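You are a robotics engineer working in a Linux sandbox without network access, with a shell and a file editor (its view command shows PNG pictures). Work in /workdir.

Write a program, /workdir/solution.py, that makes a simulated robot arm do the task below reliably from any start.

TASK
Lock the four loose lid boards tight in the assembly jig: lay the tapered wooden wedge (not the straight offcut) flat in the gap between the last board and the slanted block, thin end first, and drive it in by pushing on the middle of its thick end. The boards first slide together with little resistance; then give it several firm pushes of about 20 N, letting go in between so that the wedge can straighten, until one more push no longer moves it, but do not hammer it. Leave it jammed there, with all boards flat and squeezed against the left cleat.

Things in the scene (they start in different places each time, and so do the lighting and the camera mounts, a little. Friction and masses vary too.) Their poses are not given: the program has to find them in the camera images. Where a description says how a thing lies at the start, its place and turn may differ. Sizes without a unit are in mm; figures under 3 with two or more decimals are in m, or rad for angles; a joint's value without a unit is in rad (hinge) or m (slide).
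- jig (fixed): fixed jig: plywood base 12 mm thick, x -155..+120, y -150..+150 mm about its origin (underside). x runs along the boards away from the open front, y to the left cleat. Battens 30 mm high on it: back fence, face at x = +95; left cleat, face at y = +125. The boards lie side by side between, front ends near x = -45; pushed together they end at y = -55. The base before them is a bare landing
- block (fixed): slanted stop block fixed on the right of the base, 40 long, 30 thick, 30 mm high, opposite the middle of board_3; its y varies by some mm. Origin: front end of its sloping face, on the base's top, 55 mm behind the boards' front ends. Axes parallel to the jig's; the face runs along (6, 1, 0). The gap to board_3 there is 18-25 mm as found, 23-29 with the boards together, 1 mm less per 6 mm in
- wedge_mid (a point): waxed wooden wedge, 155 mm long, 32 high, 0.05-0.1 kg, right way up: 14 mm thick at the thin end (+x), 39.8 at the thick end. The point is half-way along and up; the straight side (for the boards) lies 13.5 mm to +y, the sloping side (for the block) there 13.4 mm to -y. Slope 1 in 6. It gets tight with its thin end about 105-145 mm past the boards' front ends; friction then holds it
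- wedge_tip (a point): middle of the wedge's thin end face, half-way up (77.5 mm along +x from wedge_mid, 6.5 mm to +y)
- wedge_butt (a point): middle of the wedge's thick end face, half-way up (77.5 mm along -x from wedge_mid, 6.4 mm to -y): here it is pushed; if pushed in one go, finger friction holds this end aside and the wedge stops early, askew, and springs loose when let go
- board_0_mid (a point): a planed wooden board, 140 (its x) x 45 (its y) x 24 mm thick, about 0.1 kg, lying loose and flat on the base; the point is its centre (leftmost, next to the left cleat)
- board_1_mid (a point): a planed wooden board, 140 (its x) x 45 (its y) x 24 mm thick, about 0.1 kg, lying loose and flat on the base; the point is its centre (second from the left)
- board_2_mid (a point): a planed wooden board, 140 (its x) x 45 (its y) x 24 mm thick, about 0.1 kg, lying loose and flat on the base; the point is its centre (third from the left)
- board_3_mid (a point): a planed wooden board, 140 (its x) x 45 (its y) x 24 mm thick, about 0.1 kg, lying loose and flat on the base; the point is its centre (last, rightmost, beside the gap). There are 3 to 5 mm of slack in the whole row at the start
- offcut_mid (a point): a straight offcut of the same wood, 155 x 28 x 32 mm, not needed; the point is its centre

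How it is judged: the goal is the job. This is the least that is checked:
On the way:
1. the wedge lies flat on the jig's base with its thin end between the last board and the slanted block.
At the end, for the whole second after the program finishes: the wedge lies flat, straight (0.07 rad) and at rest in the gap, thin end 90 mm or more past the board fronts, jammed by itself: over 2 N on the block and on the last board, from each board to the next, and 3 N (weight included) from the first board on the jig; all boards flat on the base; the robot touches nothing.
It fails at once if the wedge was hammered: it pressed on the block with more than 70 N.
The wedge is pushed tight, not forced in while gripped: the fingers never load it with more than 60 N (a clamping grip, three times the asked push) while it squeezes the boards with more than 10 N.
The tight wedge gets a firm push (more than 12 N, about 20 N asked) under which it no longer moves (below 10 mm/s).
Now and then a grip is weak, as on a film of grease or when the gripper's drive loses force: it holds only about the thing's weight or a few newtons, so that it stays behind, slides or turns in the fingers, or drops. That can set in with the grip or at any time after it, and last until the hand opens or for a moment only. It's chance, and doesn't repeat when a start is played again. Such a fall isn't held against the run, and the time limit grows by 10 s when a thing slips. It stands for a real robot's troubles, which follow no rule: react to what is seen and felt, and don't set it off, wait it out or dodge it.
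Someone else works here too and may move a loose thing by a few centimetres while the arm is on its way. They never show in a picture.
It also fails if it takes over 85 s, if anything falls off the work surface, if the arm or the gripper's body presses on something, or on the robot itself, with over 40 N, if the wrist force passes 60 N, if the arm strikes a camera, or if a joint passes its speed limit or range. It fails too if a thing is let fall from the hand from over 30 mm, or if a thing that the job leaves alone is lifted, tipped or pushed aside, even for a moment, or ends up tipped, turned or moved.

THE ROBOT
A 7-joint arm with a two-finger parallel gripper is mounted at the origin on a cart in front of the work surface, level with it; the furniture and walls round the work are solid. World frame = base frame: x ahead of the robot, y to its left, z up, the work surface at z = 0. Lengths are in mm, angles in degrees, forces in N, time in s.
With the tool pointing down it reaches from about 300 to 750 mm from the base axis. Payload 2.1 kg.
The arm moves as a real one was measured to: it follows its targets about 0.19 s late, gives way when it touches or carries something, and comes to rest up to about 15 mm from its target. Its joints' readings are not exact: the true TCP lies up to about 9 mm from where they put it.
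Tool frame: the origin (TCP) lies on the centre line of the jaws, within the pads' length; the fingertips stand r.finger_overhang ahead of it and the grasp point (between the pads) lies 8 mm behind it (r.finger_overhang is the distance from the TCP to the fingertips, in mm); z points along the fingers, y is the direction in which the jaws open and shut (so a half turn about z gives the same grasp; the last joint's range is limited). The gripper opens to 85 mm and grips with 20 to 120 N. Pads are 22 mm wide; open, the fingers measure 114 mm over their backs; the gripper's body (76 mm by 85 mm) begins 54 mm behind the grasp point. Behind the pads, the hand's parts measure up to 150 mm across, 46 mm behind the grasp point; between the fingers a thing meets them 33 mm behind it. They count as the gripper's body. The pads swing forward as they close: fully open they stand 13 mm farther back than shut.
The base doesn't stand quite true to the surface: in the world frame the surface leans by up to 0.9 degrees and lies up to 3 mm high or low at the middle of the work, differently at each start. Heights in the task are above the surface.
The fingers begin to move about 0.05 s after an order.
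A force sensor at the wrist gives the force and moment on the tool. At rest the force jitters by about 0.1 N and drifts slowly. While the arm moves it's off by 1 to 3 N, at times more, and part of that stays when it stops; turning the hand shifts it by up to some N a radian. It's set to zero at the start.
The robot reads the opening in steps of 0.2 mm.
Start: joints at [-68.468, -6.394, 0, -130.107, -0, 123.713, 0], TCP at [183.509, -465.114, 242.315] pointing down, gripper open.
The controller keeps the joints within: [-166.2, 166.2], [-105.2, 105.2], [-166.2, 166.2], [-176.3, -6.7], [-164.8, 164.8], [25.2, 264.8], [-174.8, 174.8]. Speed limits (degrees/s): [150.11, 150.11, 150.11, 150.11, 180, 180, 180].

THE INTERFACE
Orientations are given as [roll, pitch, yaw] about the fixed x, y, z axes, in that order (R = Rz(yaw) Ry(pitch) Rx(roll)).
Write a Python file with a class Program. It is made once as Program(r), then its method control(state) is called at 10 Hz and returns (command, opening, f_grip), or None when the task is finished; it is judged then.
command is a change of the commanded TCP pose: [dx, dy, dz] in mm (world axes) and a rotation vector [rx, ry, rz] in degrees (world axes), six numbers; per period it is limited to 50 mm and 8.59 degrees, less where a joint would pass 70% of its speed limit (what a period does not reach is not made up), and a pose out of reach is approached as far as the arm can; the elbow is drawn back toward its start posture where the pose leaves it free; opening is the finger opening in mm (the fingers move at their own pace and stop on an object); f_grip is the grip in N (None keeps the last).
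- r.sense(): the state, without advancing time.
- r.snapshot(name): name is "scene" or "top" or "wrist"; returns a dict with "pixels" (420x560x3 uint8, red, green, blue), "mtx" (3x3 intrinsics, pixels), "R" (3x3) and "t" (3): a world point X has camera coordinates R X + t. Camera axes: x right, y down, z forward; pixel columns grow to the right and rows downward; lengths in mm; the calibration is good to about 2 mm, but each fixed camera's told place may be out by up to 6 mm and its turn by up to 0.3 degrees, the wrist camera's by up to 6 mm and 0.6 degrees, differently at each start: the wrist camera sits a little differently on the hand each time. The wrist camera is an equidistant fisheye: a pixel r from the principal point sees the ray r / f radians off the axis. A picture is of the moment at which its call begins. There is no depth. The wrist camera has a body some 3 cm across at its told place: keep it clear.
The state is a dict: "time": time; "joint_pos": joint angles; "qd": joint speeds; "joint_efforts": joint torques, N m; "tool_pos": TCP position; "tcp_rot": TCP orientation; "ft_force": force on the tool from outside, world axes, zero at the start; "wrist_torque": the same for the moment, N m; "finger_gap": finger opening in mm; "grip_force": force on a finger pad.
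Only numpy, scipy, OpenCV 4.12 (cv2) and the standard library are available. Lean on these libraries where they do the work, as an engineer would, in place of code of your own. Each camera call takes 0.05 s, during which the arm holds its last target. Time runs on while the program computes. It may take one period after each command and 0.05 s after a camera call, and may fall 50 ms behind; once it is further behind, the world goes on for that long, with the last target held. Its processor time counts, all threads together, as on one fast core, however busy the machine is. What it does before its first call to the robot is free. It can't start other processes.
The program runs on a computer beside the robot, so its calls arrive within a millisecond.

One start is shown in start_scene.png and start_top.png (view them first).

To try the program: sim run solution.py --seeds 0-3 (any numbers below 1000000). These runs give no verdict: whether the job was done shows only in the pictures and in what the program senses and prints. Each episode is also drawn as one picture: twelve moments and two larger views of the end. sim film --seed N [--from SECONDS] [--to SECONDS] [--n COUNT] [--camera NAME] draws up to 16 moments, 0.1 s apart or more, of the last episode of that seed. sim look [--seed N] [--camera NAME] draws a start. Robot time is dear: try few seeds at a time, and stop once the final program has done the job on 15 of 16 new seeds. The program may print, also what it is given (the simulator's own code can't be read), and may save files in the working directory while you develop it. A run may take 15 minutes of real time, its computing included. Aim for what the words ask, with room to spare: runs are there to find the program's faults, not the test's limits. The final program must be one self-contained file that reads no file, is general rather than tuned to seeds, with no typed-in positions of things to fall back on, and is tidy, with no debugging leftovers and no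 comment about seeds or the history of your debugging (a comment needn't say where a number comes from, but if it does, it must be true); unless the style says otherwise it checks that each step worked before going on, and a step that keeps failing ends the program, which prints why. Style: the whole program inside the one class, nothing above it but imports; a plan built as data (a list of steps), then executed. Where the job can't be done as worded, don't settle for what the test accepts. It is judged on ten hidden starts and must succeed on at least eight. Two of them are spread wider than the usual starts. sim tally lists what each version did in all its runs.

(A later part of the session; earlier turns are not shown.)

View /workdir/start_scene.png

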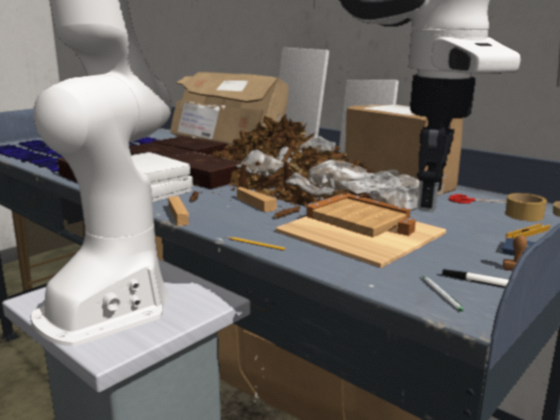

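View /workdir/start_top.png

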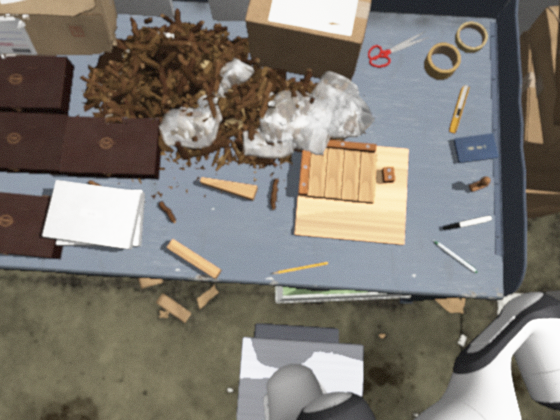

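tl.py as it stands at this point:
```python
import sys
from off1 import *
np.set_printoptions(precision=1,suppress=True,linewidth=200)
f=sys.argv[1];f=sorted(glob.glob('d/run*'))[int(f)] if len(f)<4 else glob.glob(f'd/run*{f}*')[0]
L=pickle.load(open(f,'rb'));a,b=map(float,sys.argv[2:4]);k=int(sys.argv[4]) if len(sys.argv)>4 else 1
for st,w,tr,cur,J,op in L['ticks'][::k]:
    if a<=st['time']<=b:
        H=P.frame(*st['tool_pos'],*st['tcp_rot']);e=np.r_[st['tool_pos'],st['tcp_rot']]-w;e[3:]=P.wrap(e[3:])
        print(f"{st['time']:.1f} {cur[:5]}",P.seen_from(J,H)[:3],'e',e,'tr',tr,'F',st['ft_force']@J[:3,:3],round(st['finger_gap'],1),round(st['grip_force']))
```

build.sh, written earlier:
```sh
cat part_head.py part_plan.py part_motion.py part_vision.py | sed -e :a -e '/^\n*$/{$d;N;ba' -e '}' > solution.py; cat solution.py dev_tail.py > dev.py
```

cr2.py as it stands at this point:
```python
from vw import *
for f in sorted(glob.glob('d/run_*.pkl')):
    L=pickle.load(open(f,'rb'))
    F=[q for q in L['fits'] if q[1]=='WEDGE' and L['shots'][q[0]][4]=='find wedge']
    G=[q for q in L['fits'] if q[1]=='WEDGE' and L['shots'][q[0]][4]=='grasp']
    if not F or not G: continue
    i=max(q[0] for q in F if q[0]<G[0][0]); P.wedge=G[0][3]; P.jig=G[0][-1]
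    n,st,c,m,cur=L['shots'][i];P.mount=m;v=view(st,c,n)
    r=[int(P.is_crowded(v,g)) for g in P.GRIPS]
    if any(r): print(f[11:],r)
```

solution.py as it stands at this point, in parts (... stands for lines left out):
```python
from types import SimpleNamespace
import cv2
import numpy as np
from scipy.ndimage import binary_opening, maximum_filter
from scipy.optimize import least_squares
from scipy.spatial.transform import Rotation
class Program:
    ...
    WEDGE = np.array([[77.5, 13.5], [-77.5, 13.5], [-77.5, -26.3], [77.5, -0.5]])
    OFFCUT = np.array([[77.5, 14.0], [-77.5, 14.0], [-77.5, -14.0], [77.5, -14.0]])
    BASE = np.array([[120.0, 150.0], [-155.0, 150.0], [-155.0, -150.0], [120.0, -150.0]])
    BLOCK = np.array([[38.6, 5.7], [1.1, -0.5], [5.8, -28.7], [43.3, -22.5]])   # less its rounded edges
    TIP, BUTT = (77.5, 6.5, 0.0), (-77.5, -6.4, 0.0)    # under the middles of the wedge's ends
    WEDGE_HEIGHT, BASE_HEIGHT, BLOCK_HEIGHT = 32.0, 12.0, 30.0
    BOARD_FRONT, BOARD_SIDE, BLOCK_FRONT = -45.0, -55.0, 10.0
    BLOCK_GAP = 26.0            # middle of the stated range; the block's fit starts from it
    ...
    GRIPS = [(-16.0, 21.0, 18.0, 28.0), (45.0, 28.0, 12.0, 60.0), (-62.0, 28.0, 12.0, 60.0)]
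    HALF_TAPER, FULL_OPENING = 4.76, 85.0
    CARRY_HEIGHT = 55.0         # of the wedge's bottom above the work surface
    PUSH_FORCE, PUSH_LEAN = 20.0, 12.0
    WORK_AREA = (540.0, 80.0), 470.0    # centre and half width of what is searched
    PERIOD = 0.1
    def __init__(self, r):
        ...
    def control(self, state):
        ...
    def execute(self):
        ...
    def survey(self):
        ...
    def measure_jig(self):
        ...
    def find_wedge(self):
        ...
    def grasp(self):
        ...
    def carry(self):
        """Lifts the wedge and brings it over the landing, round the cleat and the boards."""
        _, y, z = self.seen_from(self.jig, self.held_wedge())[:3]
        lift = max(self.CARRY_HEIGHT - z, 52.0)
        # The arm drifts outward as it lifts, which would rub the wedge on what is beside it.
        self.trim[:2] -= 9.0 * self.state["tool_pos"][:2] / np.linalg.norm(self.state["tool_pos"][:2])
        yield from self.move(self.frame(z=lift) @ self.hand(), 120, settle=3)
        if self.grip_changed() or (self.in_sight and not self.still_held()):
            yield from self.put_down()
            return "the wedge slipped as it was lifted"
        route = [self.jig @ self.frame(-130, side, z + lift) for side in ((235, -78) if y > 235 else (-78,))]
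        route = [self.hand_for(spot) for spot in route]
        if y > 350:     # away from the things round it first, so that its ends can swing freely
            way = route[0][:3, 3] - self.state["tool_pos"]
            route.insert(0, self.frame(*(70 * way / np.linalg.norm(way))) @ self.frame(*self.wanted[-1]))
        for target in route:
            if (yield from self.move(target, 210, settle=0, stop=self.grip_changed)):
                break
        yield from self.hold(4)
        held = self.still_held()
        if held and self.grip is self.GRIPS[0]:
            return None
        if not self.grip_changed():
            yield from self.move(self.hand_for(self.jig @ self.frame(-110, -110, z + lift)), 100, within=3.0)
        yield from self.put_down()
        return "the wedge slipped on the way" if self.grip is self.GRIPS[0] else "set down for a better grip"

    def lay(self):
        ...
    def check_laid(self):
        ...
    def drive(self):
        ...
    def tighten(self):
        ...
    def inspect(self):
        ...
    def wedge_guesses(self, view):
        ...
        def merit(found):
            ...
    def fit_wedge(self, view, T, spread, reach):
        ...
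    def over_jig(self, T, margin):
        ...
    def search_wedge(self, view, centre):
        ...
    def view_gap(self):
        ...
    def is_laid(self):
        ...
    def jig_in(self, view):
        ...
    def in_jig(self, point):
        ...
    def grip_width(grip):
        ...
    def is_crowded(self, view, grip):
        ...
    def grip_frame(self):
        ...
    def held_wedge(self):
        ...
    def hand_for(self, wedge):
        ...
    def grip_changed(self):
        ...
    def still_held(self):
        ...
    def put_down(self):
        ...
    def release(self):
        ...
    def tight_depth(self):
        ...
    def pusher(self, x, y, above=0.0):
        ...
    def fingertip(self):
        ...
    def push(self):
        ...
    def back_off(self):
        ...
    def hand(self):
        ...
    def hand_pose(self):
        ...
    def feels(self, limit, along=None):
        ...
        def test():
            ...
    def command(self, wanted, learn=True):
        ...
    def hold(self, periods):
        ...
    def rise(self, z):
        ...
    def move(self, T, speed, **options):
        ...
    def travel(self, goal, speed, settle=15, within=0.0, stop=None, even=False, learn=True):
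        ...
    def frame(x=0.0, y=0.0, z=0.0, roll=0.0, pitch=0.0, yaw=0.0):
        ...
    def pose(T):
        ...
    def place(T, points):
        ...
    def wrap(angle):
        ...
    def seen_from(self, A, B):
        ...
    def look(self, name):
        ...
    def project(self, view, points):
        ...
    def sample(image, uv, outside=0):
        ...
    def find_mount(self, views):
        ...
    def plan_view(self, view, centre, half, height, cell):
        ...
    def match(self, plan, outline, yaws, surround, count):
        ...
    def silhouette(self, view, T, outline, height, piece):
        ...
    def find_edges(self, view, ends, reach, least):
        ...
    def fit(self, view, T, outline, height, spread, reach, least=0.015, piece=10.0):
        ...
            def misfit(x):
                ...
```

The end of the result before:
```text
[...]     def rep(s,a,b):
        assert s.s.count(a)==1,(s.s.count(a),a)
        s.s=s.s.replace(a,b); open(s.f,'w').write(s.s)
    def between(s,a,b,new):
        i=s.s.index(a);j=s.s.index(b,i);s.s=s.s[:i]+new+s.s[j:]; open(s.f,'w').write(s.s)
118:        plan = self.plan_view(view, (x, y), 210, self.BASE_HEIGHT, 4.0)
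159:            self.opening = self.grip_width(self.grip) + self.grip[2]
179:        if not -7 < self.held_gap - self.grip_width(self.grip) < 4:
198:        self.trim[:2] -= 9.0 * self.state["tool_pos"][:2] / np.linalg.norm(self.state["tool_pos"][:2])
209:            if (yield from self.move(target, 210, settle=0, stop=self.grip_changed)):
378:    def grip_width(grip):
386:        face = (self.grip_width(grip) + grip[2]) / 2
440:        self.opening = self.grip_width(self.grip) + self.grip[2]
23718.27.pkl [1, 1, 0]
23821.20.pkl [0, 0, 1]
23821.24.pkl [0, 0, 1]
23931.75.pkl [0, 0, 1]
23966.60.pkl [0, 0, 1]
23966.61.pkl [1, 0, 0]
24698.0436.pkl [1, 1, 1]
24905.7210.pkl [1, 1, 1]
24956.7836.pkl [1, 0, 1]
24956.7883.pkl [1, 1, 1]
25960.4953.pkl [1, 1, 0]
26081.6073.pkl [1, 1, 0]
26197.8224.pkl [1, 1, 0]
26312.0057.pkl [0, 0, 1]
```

```bash
cd /workdir && sim run dev.py --seeds 0,108,2004 2>&1 | cut -c1-330; sim tally | tail -2
```

```text
seed 0: ran (59.13 s, 3.92 s of it while the program computed)
  peaks (forces smoothed over 0.04 s; joint_speed as a share of its limit): {'wrist_N': 19.61, 'joint_speed': 0.39}
  printed:
    20.7 s, carry: set down for a better grip
    The wedge is 113 mm in and 0.2 degrees askew.
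    Done: the wedge is jammed and the boards are locked.
    run_1799226559.3460.pkl mount [ 3.3 -0.6 -0.3] block -78.8 surve@0 measu@0 find @5 grasp@8 carry@12 find @21 grasp@23 carry@27 lay@29 check@34 drive@37 tight@43 inspe@55
    pushes -86.34/19N/0,-3 -86.31/19N/0,-3 -86.35/19N/0,-3 -86.3/19N/1,-3
    final [ -9.  -68.1  13.5  -0.   -1.3   0.2] butt [-86.5 -74.8  11.8]
seed 108: ran (60.39 s, 3.89 s of it while the program computed)
  peaks (forces smoothed over 0.04 s; joint_speed as a share of its limit): {'wrist_N': 19.82, 'joint_speed': 0.38}; upsets: ['wedge was moved 27 mm at 6.5 s']
  printed:
    21.6 s, carry: set down for a better grip
    The wedge is 138 mm in and 0.2 degrees askew.
    Done: the wedge is jammed and the boards are locked.
    run_1799226559.2125.pkl mount [4.3 2.2 3.7] block -83.1 surve@0 measu@0 find @5 grasp@8 carry@12 find @22 grasp@23 carry@28 lay@30 check@35 drive@37 tight@44 inspe@57
    pushes -61.13/19N/0,-3 -61.13/19N/0,-3 -61.11/19N/1,-3 -61.15/19N/0,-3
    final [ 15.4 -68.   14.4  -0.   -0.2   0.2] butt [-62.1 -74.7  14.1]
seed 2004: ran (61.72 s, 3.77 s of it while the program computed)
  peaks (forces smoothed over 0.04 s; joint_speed as a share of its limit): {'wrist_N': 19.68, 'joint_speed': 0.37}; upsets: ['wedge was moved 35 mm at 6.4 s']
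  printed:
    20.8 s, carry: set down for a better grip
    The wedge is 139 mm in and -0.0 degrees askew.
    Done: the wedge is jammed and the boards are locked.
    run_1799226559.2494.pkl mount [-0.7  4.   4.7] block -83.4 surve@0 measu@0 find @5 grasp@8 carry@12 find @21 grasp@23 carry@27 lay@29 check@34 drive@36 tight@44 inspe@58
    pushes -60.22/19N/0,-3 -60.22/19N/0,-3 -60.21/19N/0,-3 -60.24/19N/0,-3
    final [ 16.9 -68.1  14.   -0.1   0.4  -0. ] butt [-60.6 -74.5  14.5]
seed 0 drawn, picture: /workdir/pics/film_77_0.png
seed 108 drawn, picture: /workdir/pics/film_77_108.png
seed 2004 drawn, picture: /workdir/pics/film_77_2004.png
3 run
version 21, dev.py: 3 runs, on seeds 0,108,2004; peak wrist force 20 N, highest fall 0 mm, largest shift of a thing to be left alone 0 mm
The program as it stands hasn't run.
```

```bash
cd /workdir && python3 - <<'E'
import pickle,glob,numpy as np
np.set_printoptions(precision=1,suppress=True,linewidth=200)
for f in sorted(glob.glob('d/run_*.pkl'))[-3:]:
    L=pickle.load(open(f,'rb'))
    T=[t for t in L['ticks'] if t[3]=='carry']
    P=np.array([t[0]['tool_pos'] for t in T[:16]]); o=P[0,:2]/np.linalg.norm(P[0,:2]); D=P-P[0]
    print(f[11:],P[0],' '.join(f"{d[:2]@o:.0f},{d[:2]@[-o[1],o[0]]:.0f},{d[2]:.0f}" for d in D[1:12]), 'maxF in grasp', max(np.linalg.norm(t[0]['ft_force']) for t in L['ticks'] if t[3]=='grasp').round(1))
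E
python3 -m pyflakes solution.py 2>&1 | head; awk 'length>115' solution.py; for n in $(grep -oE "def [a-z_]+" solution.py | cut -c5-) $(sed -n 1,40p solution.py | grep -oE "\b[A-Z_]{3,}\b" | sort -u); do [ $(grep -cw $n solution.py) -lt 2 ] && echo once $n; done; grep -n -i "seed\|debug\|open(" solution.py
```

```text
26559.2125.pkl [455.9 192.8  28.1] 0,-0,-0 0,-0,0 1,-0,1 3,-1,7 5,-1,16 5,-1,28 6,-1,40 5,-1,49 3,-1,53 0,-1,54 -1,-1,53 maxF in grasp 7.6
26559.2494.pkl [541.8 426.9  28.8] 0,-0,0 -0,-0,0 -0,-0,1 0,-1,3 0,-1,9 0,-2,20 -1,-1,25 -2,-1,32 -1,-1,40 -1,-2,45 -2,-2,48 maxF in grasp 8.4
26559.3460.pkl [551.3 242.5  28.5] 0,-0,-0 0,-0,0 1,-0,2 2,-0,7 4,-1,16 5,-1,28 5,-1,41 4,-1,49 3,-1,54 -0,-1,54 -2,-1,52 maxF in grasp 7.6
once __init__
once control
once TCP
```

```bash
cd /workdir && python3 tl.py 26559.2494 9.5 14.6 1 | cut -c1-175; python3 tl.py 26559.2125 10.5 14 2 | cut -c1-175
```

```text
9.6 grasp [  7.  544.7 104.2] e [ 2.1 -1.9 16.7 -0.6 -0.2 -0.6] tr [-2.3 -0.7  4.7  0.7  0.  -0.8] F [ 0.7 -0.   0.4] 51.1 0
9.7 grasp [  5.8 542.7  99. ] e [ 1.  -4.  11.5 -0.5 -0.2 -0.8] tr [-2.4 -0.1  4.2  0.8  0.2 -0.7] F [ 0.3 -0.2  0.1] 51.1 0
9.8 grasp [  4.  541.8  94.5] e [-0.8 -5.   7.1 -0.4 -0.2 -0.8] tr [-2.3  0.9  3.3  0.9  0.3 -0.5] F [ 0.1  0.1 -0.3] 51.1 0
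9.9 grasp [  2.3 542.1  91.8] e [-2.5 -4.9  4.3 -0.4 -0.1 -0.9] tr [-1.7  2.4  2.4  1.   0.4 -0.3] F [ 0.4 -0.1 -0.7] 51.1 0
10.0 grasp [  1.4 542.9  90.9] e [-3.4 -4.1  3.5 -0.3 -0.1 -0.9] tr [-1.   3.3  1.6  1.   0.4 -0.1] F [-0.2  0.2 -0.1] 51.1 0
10.1 grasp [  1.2 543.9  90.9] e [-3.7 -3.2  3.4 -0.2  0.  -0.9] tr [-0.2  4.   0.4  1.1  0.4  0.1] F [-0.1  0.3  0.4] 51.1 0
10.2 grasp [  1.2 544.5  90.6] e [-3.7 -2.6  3.1 -0.1  0.  -0.7] tr [ 1.1  4.6 -0.3  1.1  0.4  0.2] F [0.2 0.1 0.2] 51.1 0
10.3 grasp [  1.4 544.8  89.9] e [-3.6 -2.4  5.2 -0.1  0.1 -0.6] tr [ 1.9  5.1 -0.9  1.1  0.3  0.4] F [-0.2  0.2  0. ] 51.1 0
10.4 grasp [  1.7 544.8  88.2] e [-3.5 -2.6  9.  -0.   0.1 -0.3] tr [ 2.6  6.  -1.   1.1  0.3  0.4] F [-0.3  0.6 -0.1] 51.1 0
10.5 grasp [  1.9 544.7  86.7] e [-3.4 -2.9 13.1 -0.   0.1 -0.2] tr [ 3.1  6.4 -1.   1.1  0.3  0.5] F [-0.1  0.3  0.6] 51.1 0
10.6 grasp [  2.1 544.8  83.8] e [-3.4 -3.  15.8  0.   0.1 -0.2] tr [ 3.5  7.3 -1.1  1.1  0.3  0.5] F [ 0.2 -0.6 -0. ] 51.1 0
10.7 grasp [  2.2 545.1  79.1] e [-3.4 -2.9 16.6  0.   0.1 -0.1] tr [ 4.5  7.7 -1.4  1.1  0.3  0.5] F [0.1 0.3 0.4] 51.1 0
10.8 grasp [  2.4 545.8  73.2] e [-3.4 -2.5 16.3 -0.   0.1 -0.1] tr [ 5.   8.  -1.6  1.1  0.3  0.5] F [ 0.  -0.1 -0.1] 51.1 0
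10.9 grasp [  2.9 546.6  66.9] e [-3.1 -2.  15.6 -0.   0.1 -0. ] tr [ 5.4  8.2 -1.6  1.1  0.3  0.5] F [-0.3 -0.1 -0.5] 51.1 0
11.0 grasp [  3.6 547.3  60.7] e [-2.6 -1.5 14.9 -0.   0.1 -0. ] tr [ 5.7  8.4 -1.6  1.2  0.3  0.5] F [ 0.6 -0.   0.3] 51.1 0
11.1 grasp [  4.4 547.9  54.8] e [-2.  -1.1 14.5 -0.   0.1  0. ] tr [ 6.   8.5 -1.5  1.2  0.2  0.5] F [0.2 0.5 0.1] 51.1 0
11.2 grasp [  5.1 548.4  49.1] e [-1.4 -0.8 11.6 -0.   0.1  0. ] tr [ 6.1  8.5 -1.5  1.2  0.2  0.5] F [-0.4  1.6  0.5] 51.1 0
11.3 grasp [  5.7 548.8  43.7] e [-0.9 -0.4  6.2 -0.   0.1  0. ] tr [ 6.2  8.6 -1.4  1.2  0.2  0.5] F [-0.1 -0.4 -0.5] 51.1 0
11.4 grasp [  6.  549.2  39. ] e [-0.6 -0.1  1.5 -0.   0.1  0. ] tr [ 6.2  8.6 -1.4  1.2  0.2  0.5] F [-0.7  0.4  0.6] 51.1 0
11.5 grasp [  6.9 550.9  37.6] e [0.2 1.6 0.1 0.2 0.1 0.1] tr [ 6.2  8.6 -1.4  1.2  0.2  0.5] F [-0.5  1.8  1.6] 45.1 1
11.6 grasp [  7.6 551.9  38.9] e [0.8 2.6 1.3 0.3 0.1 0. ] tr [ 6.2  8.6 -1.4  1.2  0.2  0.5] F [-3.3 -2.3  1.7] 35.8 59
11.7 grasp [  7.5 551.7  38.7] e [ 0.8  2.5  1.1  0.3  0.1 -0. ] tr [ 6.2  8.6 -1.4  1.2  0.2  0.5] F [-3.3 -1.8  4.6] 35.8 60
11.8 grasp [  7.5 551.7  38.7] e [ 0.8  2.5  1.1  0.3  0.1 -0.1] tr [ 6.2  8.6 -1.4  1.2  0.2  0.5] F [-3.5 -1.9  5.3] 35.8 60
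11.9 grasp [  7.6 551.7  38.7] e [ 0.8  2.5  1.1  0.3  0.1 -0.1] tr [ 6.2  8.6 -1.4  1.2  0.2  0.5] F [-3.8 -2.2  6. ] 35.8 60
12.0 grasp [  7.6 551.7  38.7] e [ 0.8  2.5  1.1  0.3  0.1 -0.1] tr [ 6.2  8.6 -1.4  1.2  0.2  0.5] F [-4.2 -2.6  6.4] 35.8 60
12.1 carry [  7.6 551.7  38.7] e [ 0.8  2.2 -4.2  0.3  0.1 -0.1] tr [-1.5  1.9 -2.1  1.   0.2  0.5] F [-4.5 -2.9  6.9] 35.8 60
12.3 carry [  7.6 551.7  38.7] e [  0.6   1.7 -14.8   0.2   0.1  -0.1] tr [-2.2  1.  -2.8  0.8  0.1  0.5] F [-4.6 -2.8  6.4] 35.8 60
12.4 carry [  7.5 551.6  38.8] e [  0.3   1.1 -25.3   0.1   0.1  -0. ] tr [-2.3  0.7 -2.8  0.6  0.1  0.5] F [-1.4 -0.1  1.4] 35.8 59
12.5 carry [  7.7 551.5  39.3] e [  0.4   0.5 -35.5   0.1  -0.    0. ] tr [-2.4  0.5 -2.   0.5  0.1  0.5] F [-1.  -0.  -1.1] 35.8 60
12.6 carry [  8.2 551.2  41.8] e [  0.8  -0.2 -43.6   0.1  -0.2   0. ] tr [-2.5  0.3 -0.5  0.5  0.1  0.5] F [-2.  -0.9 -2.2] 35.8 60
12.7 carry [  8.7 550.7  48.1] e [  1.2  -0.9 -42.5   0.1  -0.3   0. ] tr [-2.7  0.3  1.   0.3  0.2  0.5] F [-1.3 -1.3 -1.9] 35.8 60
12.8 carry [  8.9 550.2  58.3] e [  1.4  -1.2 -32.3   0.   -0.3  -0. ] tr [-2.9  0.4  2.5  0.3  0.3  0.5] F [-0.1 -0.1 -7.8] 35.6 60
12.9 carry [  7.1 549.8  63.9] e [ -0.4  -1.5 -26.8  -0.3  -0.1   0. ] tr [-2.9  0.6  4.   0.3  0.3  0.5] F [-2.5 -2.3 -2.1] 35.2 62
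13.0 carry [  6.4 549.5  70.5] e [ -1.   -1.7 -20.1  -0.4  -0.1   0. ] tr [-2.7  1.   5.5  0.4  0.3  0.5] F [-2.1 -1.9 -1.6] 35.2 62
13.1 carry [  7.1 549.1  78.3] e [  2.6   3.1 -12.6  -0.3  -0.1  -0.1] tr [-2.6  1.5  7.   0.5  0.4  0.5] F [-2.1 -1.9 -0.9] 35.2 62
13.2 carry [  7.6 548.9  83.7] e [ 8.8 13.1 -7.8 -0.2 -0.1 -0.1] tr [-2.6  1.8  8.3  0.5  0.4  0.6] F [-2.3 -2.1 -0.8] 35.2 62
13.3 carry [  7.4 548.4  86.5] e [17.1 27.9 -5.8 -0.1 -0.1 -0. ] tr [-2.8  2.   8.8  0.6  0.4  0.6] F [-0.1  0.7 -0.5] 35.2 62
13.4 carry [  5.3 545.7  88.7] e [23.7 40.5 -4.4 -0.2 -0.1  0.1] tr [-3.   1.7  9.   0.6  0.4  0.6] F [ 0.9  1.5 -0.3] 35.2 62
13.5 carry [  0.4 538.3  89.9] e [24.8 43.  -3.6 -0.4 -0.   0.2] tr [-3.5  1.1  9.2  0.6  0.4  0.5] F [ 0.   1.7 -1. ] 35.2 62
13.6 carry [ -6.5 526.8  90.7] e [21.4 36.3 -2.9 -0.6 -0.1  0.2] tr [-4.2  0.   9.3  0.7  0.4  0.5] F [ 0.4 -0.5 -0.7] 35.2 62
13.7 carry [-14.2 513.7  91.6] e [17.6 28.8 -1.9 -0.7 -0.1 -0.7] tr [-5.1 -1.4  9.5  0.8  0.4  0.4] F [-0.7 -0.2 -1.6] 35.2 62
13.8 carry [-21.3 501.9  93. ] e [17.8 28.7 -0.4 -0.7 -0.1 -2.6] tr [-6.  -2.4  9.5  0.9  0.4  0.3] F [-0.8  0.5 -0.5] 35.2 62
13.9 carry [-27.5 492.8  94.3] e [22.1 37.3  0.9 -0.6 -0.1 -5. ] tr [-6.4 -2.8  9.3  1.   0.4  0.3] F [ 0.  -0.7  0. ] 35.2 62
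14.0 carry [-33.7 484.   94.5] e [26.2 46.2  1.1 -0.5 -0.1 -6.7] tr [-6.5 -2.9  9.2  1.   0.4  0.3] F [ 1.7  0.8 -0.9] 35.2 62
14.1 carry [-41.4 472.   93.5] e [29.2 51.7  0.2 -0.4 -0.1 -7.5] tr [-6.7 -3.2  9.2  1.2  0.4  0.3] F [-0.3  0.2 -0.1] 35.2 62
14.2 carry [-50.5 455.7  92.1] e [30.9 53.  -1.1 -0.4  0.1 -7.9] tr [-7.  -3.6  9.2  1.3  0.4  0.3] F [ 0.1  0.9 -1.4] 35.2 62
14.3 carry [-60.3 437.1  91.2] e [32.  51.8 -1.8 -0.4  0.2 -8.1] tr [-7.5 -3.8  9.3  1.3  0.4  0.4] F [0.  0.7 0.3] 35.2 62
14.4 carry [-71.  417.8  91.1] e [32.3 50.1 -1.8 -0.3  0.4 -8.2] tr [-7.9 -4.   9.4  1.5  0.3  0.5] F [ 0.4  0.3 -0.3] 35.2 62
14.5 carry [-82.4 399.1  91.4] e [31.7 48.8 -1.3 -0.3  0.6 -8.3] tr [-8.3 -4.   9.5  1.7  0.3  0.5] F [-0.4  0.4  0. ] 35.2 62
14.6 carry [-94.4 381.4  92. ] e [30.6 48.5 -0.6 -0.1  0.7 -8.2] tr [-8.6 -4.   9.5  1.7  0.2  0.6] F [-0.6  0.1 -1.3] 35.2 62
10.5 grasp [-143.3  306.6   85.6] e [-2.6 -1.6  4.7  0.1  0.1  0.1] tr [ 2.6  1.2 -0.3 -0.3  1.5 -0.2] F [ 0.1 -0.7 -0.5] 33.3 0
10.8 grasp [-142.7  306.8   83.4] e [-1.7 -1.7 13.5  0.1  0.2  0. ] tr [ 3.5  2.2 -0.5 -0.4  1.5 -0.2] F [-0.  -0.3  0.5] 33.3 0
11.0 grasp [-142.6  308.3   77. ] e [-1.1 -0.4 18.1 -0.1  0.2 -0.1] tr [ 4.4  2.4 -1.3 -0.4  1.3 -0.2] F [ 0.3 -0.7  0.4] 33.3 0
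11.2 grasp [-143.5  308.8   64.8] e [-1.6 -0.2 16.9 -0.1  0.1 -0.1] tr [ 5.   2.3 -2.1 -0.3  1.2 -0.2] F [ 1.2 -0.6  0.2] 33.3 0
11.4 grasp [-144.4  308.3   51.9] e [-2.  -1.  15.  -0.  -0.1 -0.1] tr [ 5.7  2.5 -2.2 -0.3  1.3 -0.1] F [ 0.7 -1.  -0.3] 33.3 0
11.6 grasp [-145.1  308.1   40.4] e [-2.5 -1.3  6.3 -0.  -0.1 -0.1] tr [ 6.5  3.3 -2.1 -0.3  1.3 -0.1] F [ 0.6 -0.1 -0.3] 33.3 0
11.8 grasp [-145.   308.8   32.6] e [-2.2 -0.6 -1.5  0.  -0.1 -0. ] tr [ 6.5  3.3 -2.1 -0.3  1.3 -0.1] F [ 0.8 -0.  -0.4] 27.3 0
12.0 grasp [-142.9  310.1   32.9] e [-0.1  0.6 -1.2 -0.   0.1  0.1] tr [ 6.5  3.3 -2.1 -0.3  1.3 -0.1] F [ 0.4 -0.3 -0.4] 18.4 58
12.2 grasp [-143.1  309.7   32.2] e [-0.3  0.2 -1.9  0.1  0.1  0.1] tr [ 6.5  3.3 -2.1 -0.3  1.3 -0.1] F [-0.  -0.3  0.5] 18.4 58
12.4 carry [-142.9  309.7   32.2] e [-0.1  0.1 -6.9  0.2  0.2  0.2] tr [-1.7 -0.2 -1.2 -0.4  1.2 -0.2] F [-0.  -0.1  0.6] 18.4 58
12.6 carry [-142.8  309.6   32.3] e [  0.1   0.  -26.9   0.2   0.2   0.1] tr [-1.8 -0.3  0.6 -0.6  1.  -0.4] F [ 0.1 -0.2 -0.4] 18.4 58
12.8 carry [-139.7  310.4   38.8] e [  3.1   0.6 -40.3  -0.4   0.5  -0.1] tr [-2.2 -0.4  3.1 -0.5  0.9 -0.5] F [ 0.3 -0.5 -1.6] 18.4 58
13.0 carry [-136.9  310.5   59.7] e [  5.6   0.8 -24.5  -0.5   0.8  -0.7] tr [-3.6 -1.1  6.1 -0.3  0.7 -0.4] F [ 0.8 -1.6 -1.1] 18.4 58
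13.2 carry [-137.2  310.6   80.8] e [ 5.   1.  -3.4 -0.5  1.  -0.8] tr [-5.7 -2.   8.4  0.   0.3  0.1] F [ 0.1 -0.9 -0.5] 18.4 58
13.5 carry [-141.5  308.8   86.1] e [-0.8  1.2  1.8 -0.   0.7  3.3] tr [-6.5 -2.   7.8  0.1 -0.1  0.4] F [ 0.3 -0.6 -0.7] 18.4 58
13.7 carry [-142.9  306.4   85.1] e [-5.3  3.2  0.7  0.1  0.4 11.1] tr [-6.1 -1.4  7.4  0.1 -0.2  0.4] F [ 0.7 -0.  -1.3] 18.4 58
13.9 carry [-141.3  301.8   84.8] e [-8.5  4.5  0.3  0.   0.3 17.8] tr [-5.4 -0.5  7.2  0.1 -0.2  0. ] F [-0.4  0.4 -0.6] 18.4 58
```

```bash
cd /workdir && sed -i 's/self.trim\[:2\] -= 9.0 \*/self.trim[:2] -= 16.0 */' part_plan.py && sh build.sh && sim run solution.py --seeds 3000-3007 2>&1 | cut -c1-260; sim tally | tail -2
```

```text
seed 3000: ran (47.47 s, 3.27 s of it while the program computed)
  peaks (forces smoothed over 0.04 s; joint_speed as a share of its limit): {'wrist_N': 19.48, 'joint_speed': 0.38}; upsets: ['wedge was moved 17 mm at 6.3 s']
  printed:
    The wedge is 135 mm in and 0.1 degrees askew.
    Done: the wedge is jammed and the boards are locked.
seed 3001: ran (44.55 s, 3.15 s of it while the program computed)
  peaks (forces smoothed over 0.04 s; joint_speed as a share of its limit): {'wrist_N': 19.51, 'joint_speed': 0.37}
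  printed:
    The wedge is 120 mm in and 0.1 degrees askew.
    Done: the wedge is jammed and the boards are locked.
seed 3002: ran (48.18 s, 3.17 s of it while the program computed)
  peaks (forces smoothed over 0.04 s; joint_speed as a share of its limit): {'wrist_N': 19.88, 'joint_speed': 0.37}
  printed:
    The wedge is 113 mm in and -0.4 degrees askew.
    Done: the wedge is jammed and the boards are locked.
seed 3003: ran (46.06 s, 3.26 s of it while the program computed)
  peaks (forces smoothed over 0.04 s; joint_speed as a share of its limit): {'wrist_N': 19.78, 'joint_speed': 0.38}
  printed:
    The wedge is 119 mm in and 0.4 degrees askew.
    Done: the wedge is jammed and the boards are locked.
seed 3004: ran (47.38 s, 3.17 s of it while the program computed)
  peaks (forces smoothed over 0.04 s; joint_speed as a share of its limit): {'wrist_N': 19.75, 'joint_speed': 0.39}
  printed:
    The wedge is 137 mm in and 0.8 degrees askew.
    Done: the wedge is jammed and the boards are locked.
seed 3005: ran (45.97 s, 3.07 s of it while the program computed)
  peaks (forces smoothed over 0.04 s; joint_speed as a share of its limit): {'wrist_N': 19.66, 'joint_speed': 0.46}; upsets: ['wedge was moved 35 mm at 6.3 s']
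  printed:
    The wedge is 115 mm in and -0.3 degrees askew.
    Done: the wedge is jammed and the boards are locked.
seed 3006: ran (49.13 s, 3.23 s of it while the program computed)
  peaks (forces smoothed over 0.04 s; joint_speed as a share of its limit): {'wrist_N': 19.67, 'joint_speed': 0.52}; upsets: ['wedge was moved 27 mm at 6.8 s']
  printed:
    The wedge is 128 mm in and -0.2 degrees askew.
    Done: the wedge is jammed and the boards are locked.
seed 3007: ran (48.59 s, 3.29 s of it while the program computed)
  peaks (forces smoothed over 0.04 s; joint_speed as a share of its limit): {'wrist_N': 19.31, 'joint_speed': 0.4}; upsets: ['wedge was moved 22 mm at 7.1 s']
  printed:
    The wedge is 119 mm in and 0.1 degrees askew.
    Done: the wedge is jammed and the boards are locked.
seed 3000 drawn, picture: /workdir/pics/film_85_3000.png
seed 3001 drawn, picture: /workdir/pics/film_85_3001.png
seed 3002 drawn, picture: /workdir/pics/film_85_3002.png
seed 3003 drawn, picture: /workdir/pics/film_85_3003.png
seed 3004 drawn, picture: /workdir/pics/film_85_3004.png
seed 3005 drawn, picture: /workdir/pics/film_85_3005.png
seed 3006 drawn, picture: /workdir/pics/film_85_3006.png
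seed 3007 drawn, picture: /workdir/pics/film_85_3007.png
8 run
version 21, dev.py: 3 runs, on seeds 0,108,2004; peak wrist force 20 N, highest fall 0 mm, largest shift of a thing to be left alone 0 mm
version 22, solution.py as it stands: 8 runs, on seeds 3000-3007; peak wrist force 20 N, highest fall 0 mm, largest shift of a thing to be left alone 0 mm
```

```bash
cd /workdir && sim run solution.py --seeds 3008-3015 2>&1 | grep -v drawn | cut -c1-260; sim tally | tail -1; python3 - <<'E'
import cv2,glob,numpy as np
ims=[]
for s in range(3000,3016):
    a=cv2.imread(glob.glob(f'pics/film_*_{s}.png')[0])[-450:,:600][20:380,130:580].copy()
    cv2.putText(a,str(s),(5,350),0,.7,(255,255,255),2); ims.append(a)
cv2.imwrite('m.png',np.vstack([np.hstack(ims[i:i+4]) for i in range(0,16,4)]))
E
```

View /workdir/m.png

```text
seed 3008: ran (45.63 s, 3.12 s of it while the program computed)
  peaks (forces smoothed over 0.04 s; joint_speed as a share of its limit): {'wrist_N': 19.41, 'joint_speed': 0.37}; upsets: ['wedge was moved 26 mm at 6.4 s']
  printed:
    The wedge is 118 mm in and 0.2 degrees askew.
    Done: the wedge is jammed and the boards are locked.
seed 3009: ran (45.35 s, 3.15 s of it while the program computed)
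  peaks (forces smoothed over 0.04 s; joint_speed as a share of its limit): {'wrist_N': 19.51, 'joint_speed': 0.41}; upsets: ['wedge was moved 21 mm at 5.9 s']
  printed:
    The wedge is 114 mm in and 0.1 degrees askew.
    Done: the wedge is jammed and the boards are locked.
seed 3010: ran (48.44 s, 3.14 s of it while the program computed)
  peaks (forces smoothed over 0.04 s; joint_speed as a share of its limit): {'wrist_N': 19.77, 'joint_speed': 0.5}; upsets: ['wedge was moved 18 mm at 6.4 s']
  printed:
    The wedge is 134 mm in and 0.3 degrees askew.
    Done: the wedge is jammed and the boards are locked.
seed 3011: ran (47.16 s, 3.06 s of it while the program computed)
  peaks (forces smoothed over 0.04 s; joint_speed as a share of its limit): {'wrist_N': 19.42, 'joint_speed': 0.46}; upsets: ['wedge was moved 27 mm at 6.1 s']
  printed:
    The wedge is 139 mm in and 0.0 degrees askew.
    Done: the wedge is jammed and the boards are locked.
seed 3012: ran (46.16 s, 3.26 s of it while the program computed)
  peaks (forces smoothed over 0.04 s; joint_speed as a share of its limit): {'wrist_N': 19.75, 'joint_speed': 0.37}
  printed:
    The wedge is 120 mm in and -0.0 degrees askew.
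    Done: the wedge is jammed and the boards are locked.
seed 3013: ran (8.8 s, 2.8 s of it while the program computed)
  peaks (forces smoothed over 0.04 s; joint_speed as a share of its limit): {'wrist_N': 1.23, 'joint_speed': 0.18}
  printed:
    4.9 s, measure jig: the base's edges are not seen
    6.1 s, measure jig: the base's edges are not seen
    7.3 s, measure jig: the base's edges are not seen
    Stopped: 'measure jig' failed 3 times.
seed 3014: ran (47.95 s, 3.25 s of it while the program computed)
  peaks (forces smoothed over 0.04 s; joint_speed as a share of its limit): {'wrist_N': 19.8, 'joint_speed': 0.51}; upsets: ['wedge was moved 22 mm at 6.3 s']
  printed:
    The wedge is 115 mm in and 0.1 degrees askew.
    Done: the wedge is jammed and the boards are locked.
seed 3015: ran (49.47 s, 3.07 s of it while the program computed)
  peaks (forces smoothed over 0.04 s; joint_speed as a share of its limit): {'wrist_N': 19.53, 'joint_speed': 0.37}; upsets: ['wedge was moved 17 mm at 6.8 s']
  printed:
    The wedge is 115 mm in and 0.0 degrees askew.
    Done: the wedge is jammed and the boards are locked.
8 run
version 22, solution.py as it stands: 16 runs, on seeds 3000-3015; peak wrist force 20 N, highest fall 0 mm, largest shift of a thing to be left alone 0 mm
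```

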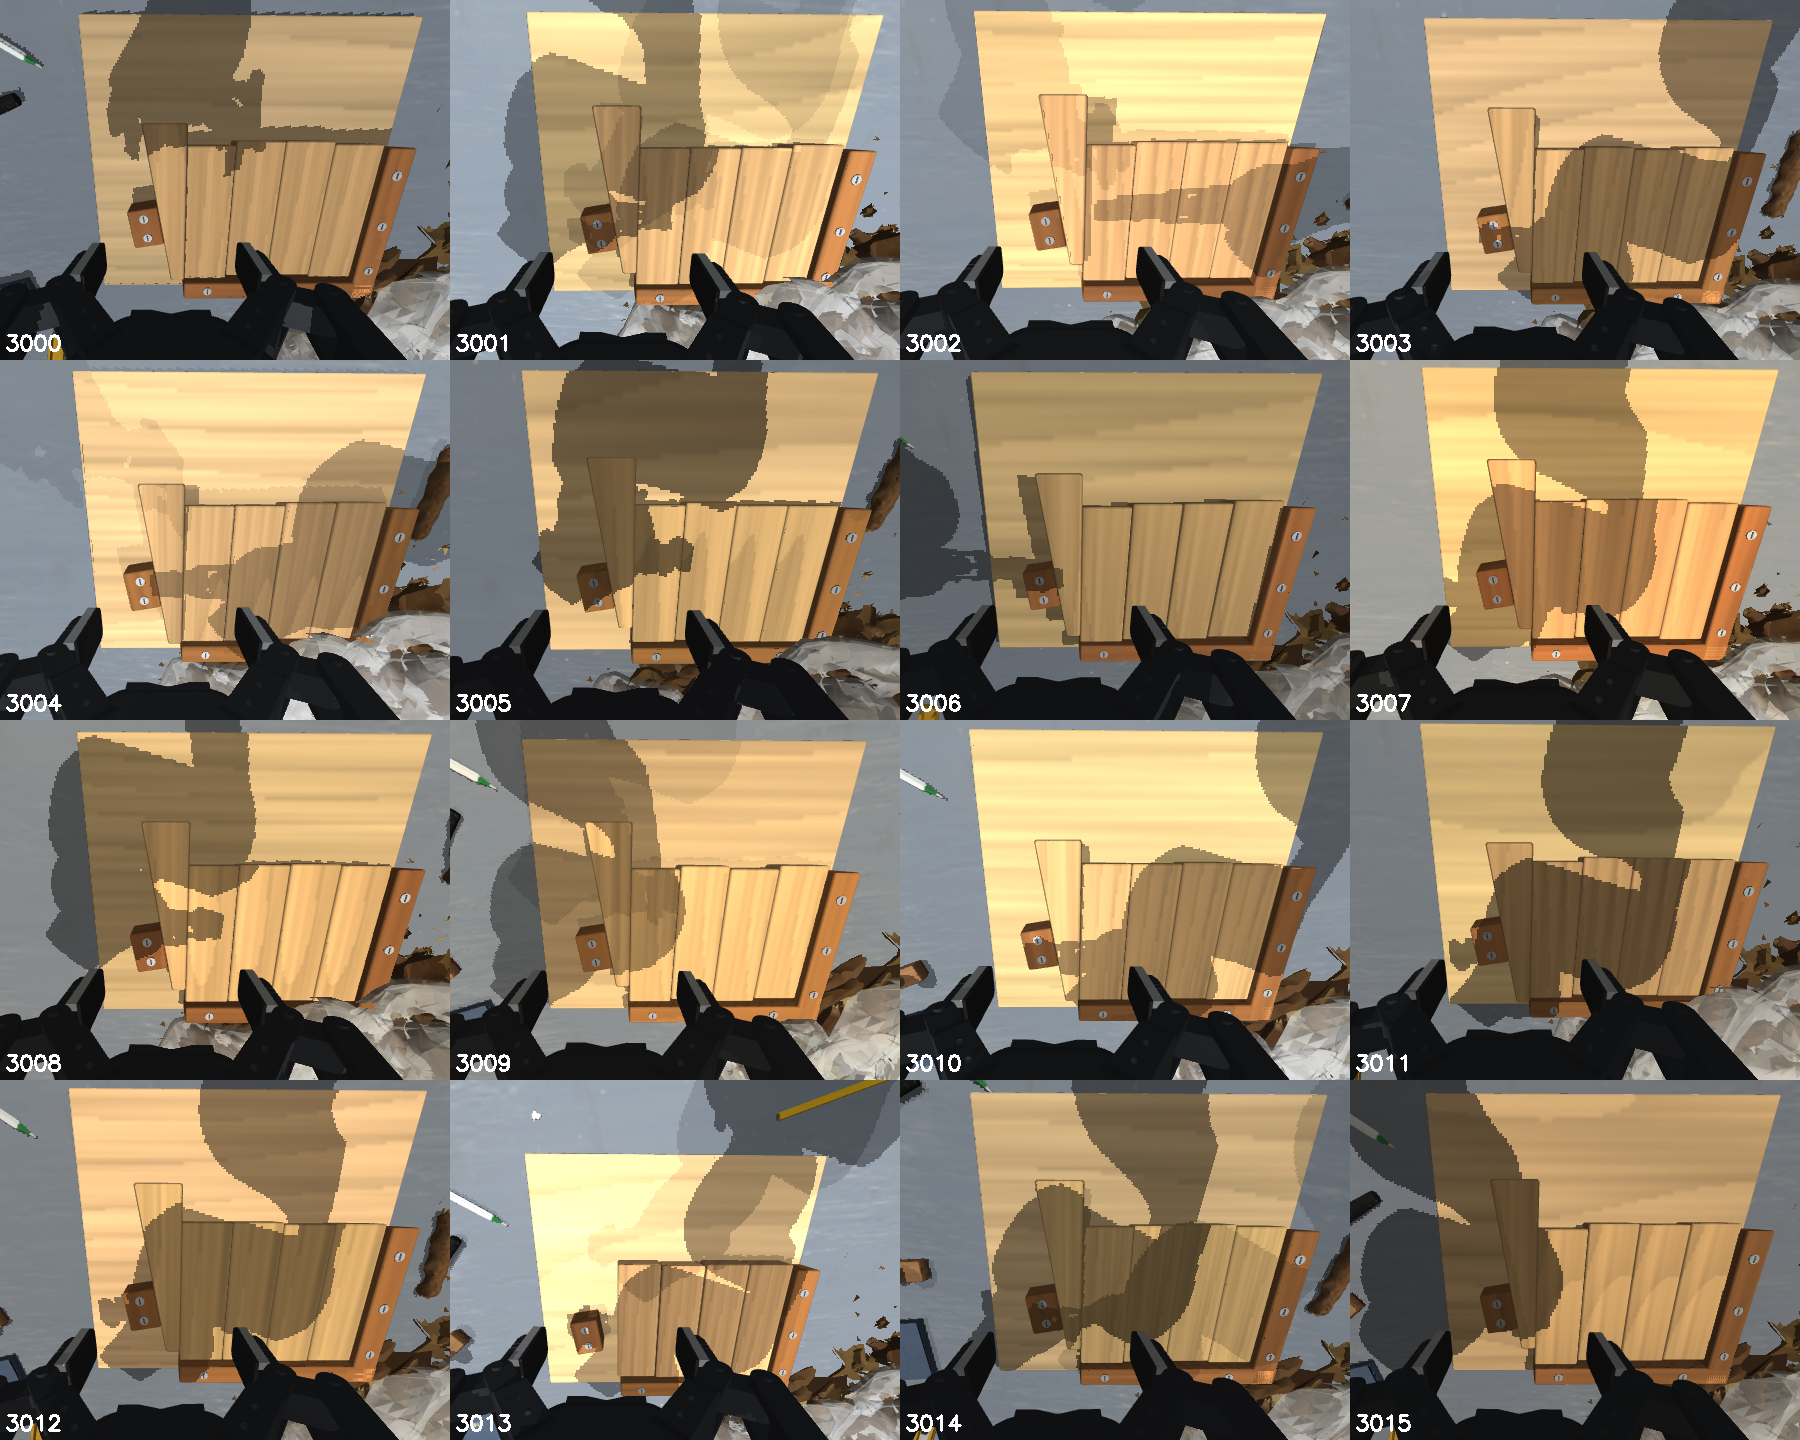

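```bash
cd /workdir && python3 - <<'E'
import cv2,glob,numpy as np
def tone(p):
    b,g,r=np.log(p.astype(float)+4); return np.array([r-b,1.5*(r-g),.3*g])
for s,(y,x0,x1) in {3013:(170,200,235),3012:(170,195,240)}.items():
    a=cv2.imread(glob.glob(f'pics/film_*_{s}.png')[0])[-450:,:600]
    o,i=a[y-3:y+3,x0-3:x0+3].mean((0,1)),a[y-3:y+3,x1-3:x1+3].mean((0,1))
    print(s,o.round(),i.round(),'step',np.linalg.norm(tone(o)-tone(i)).round(2))
E
sim tally | tail -1; sed -n 1,12p solution.py
```

```text
3013 [176. 166. 156.] [213. 255. 255.] step 0.33
3012 [133. 129. 122.] [146. 208. 254.] step 0.74
version 22, solution.py as it stands: 16 runs, on seeds 3000-3015; peak wrist force 20 N, highest fall 0 mm, largest shift of a thing to be left alone 0 mm
from types import SimpleNamespace

import cv2
import numpy as np
from scipy.ndimage import binary_opening, maximum_filter
from scipy.optimize import least_squares
from scipy.spatial.transform import Rotation


class Program:
    """Locks the lid boards in the jig with the wedge.
```

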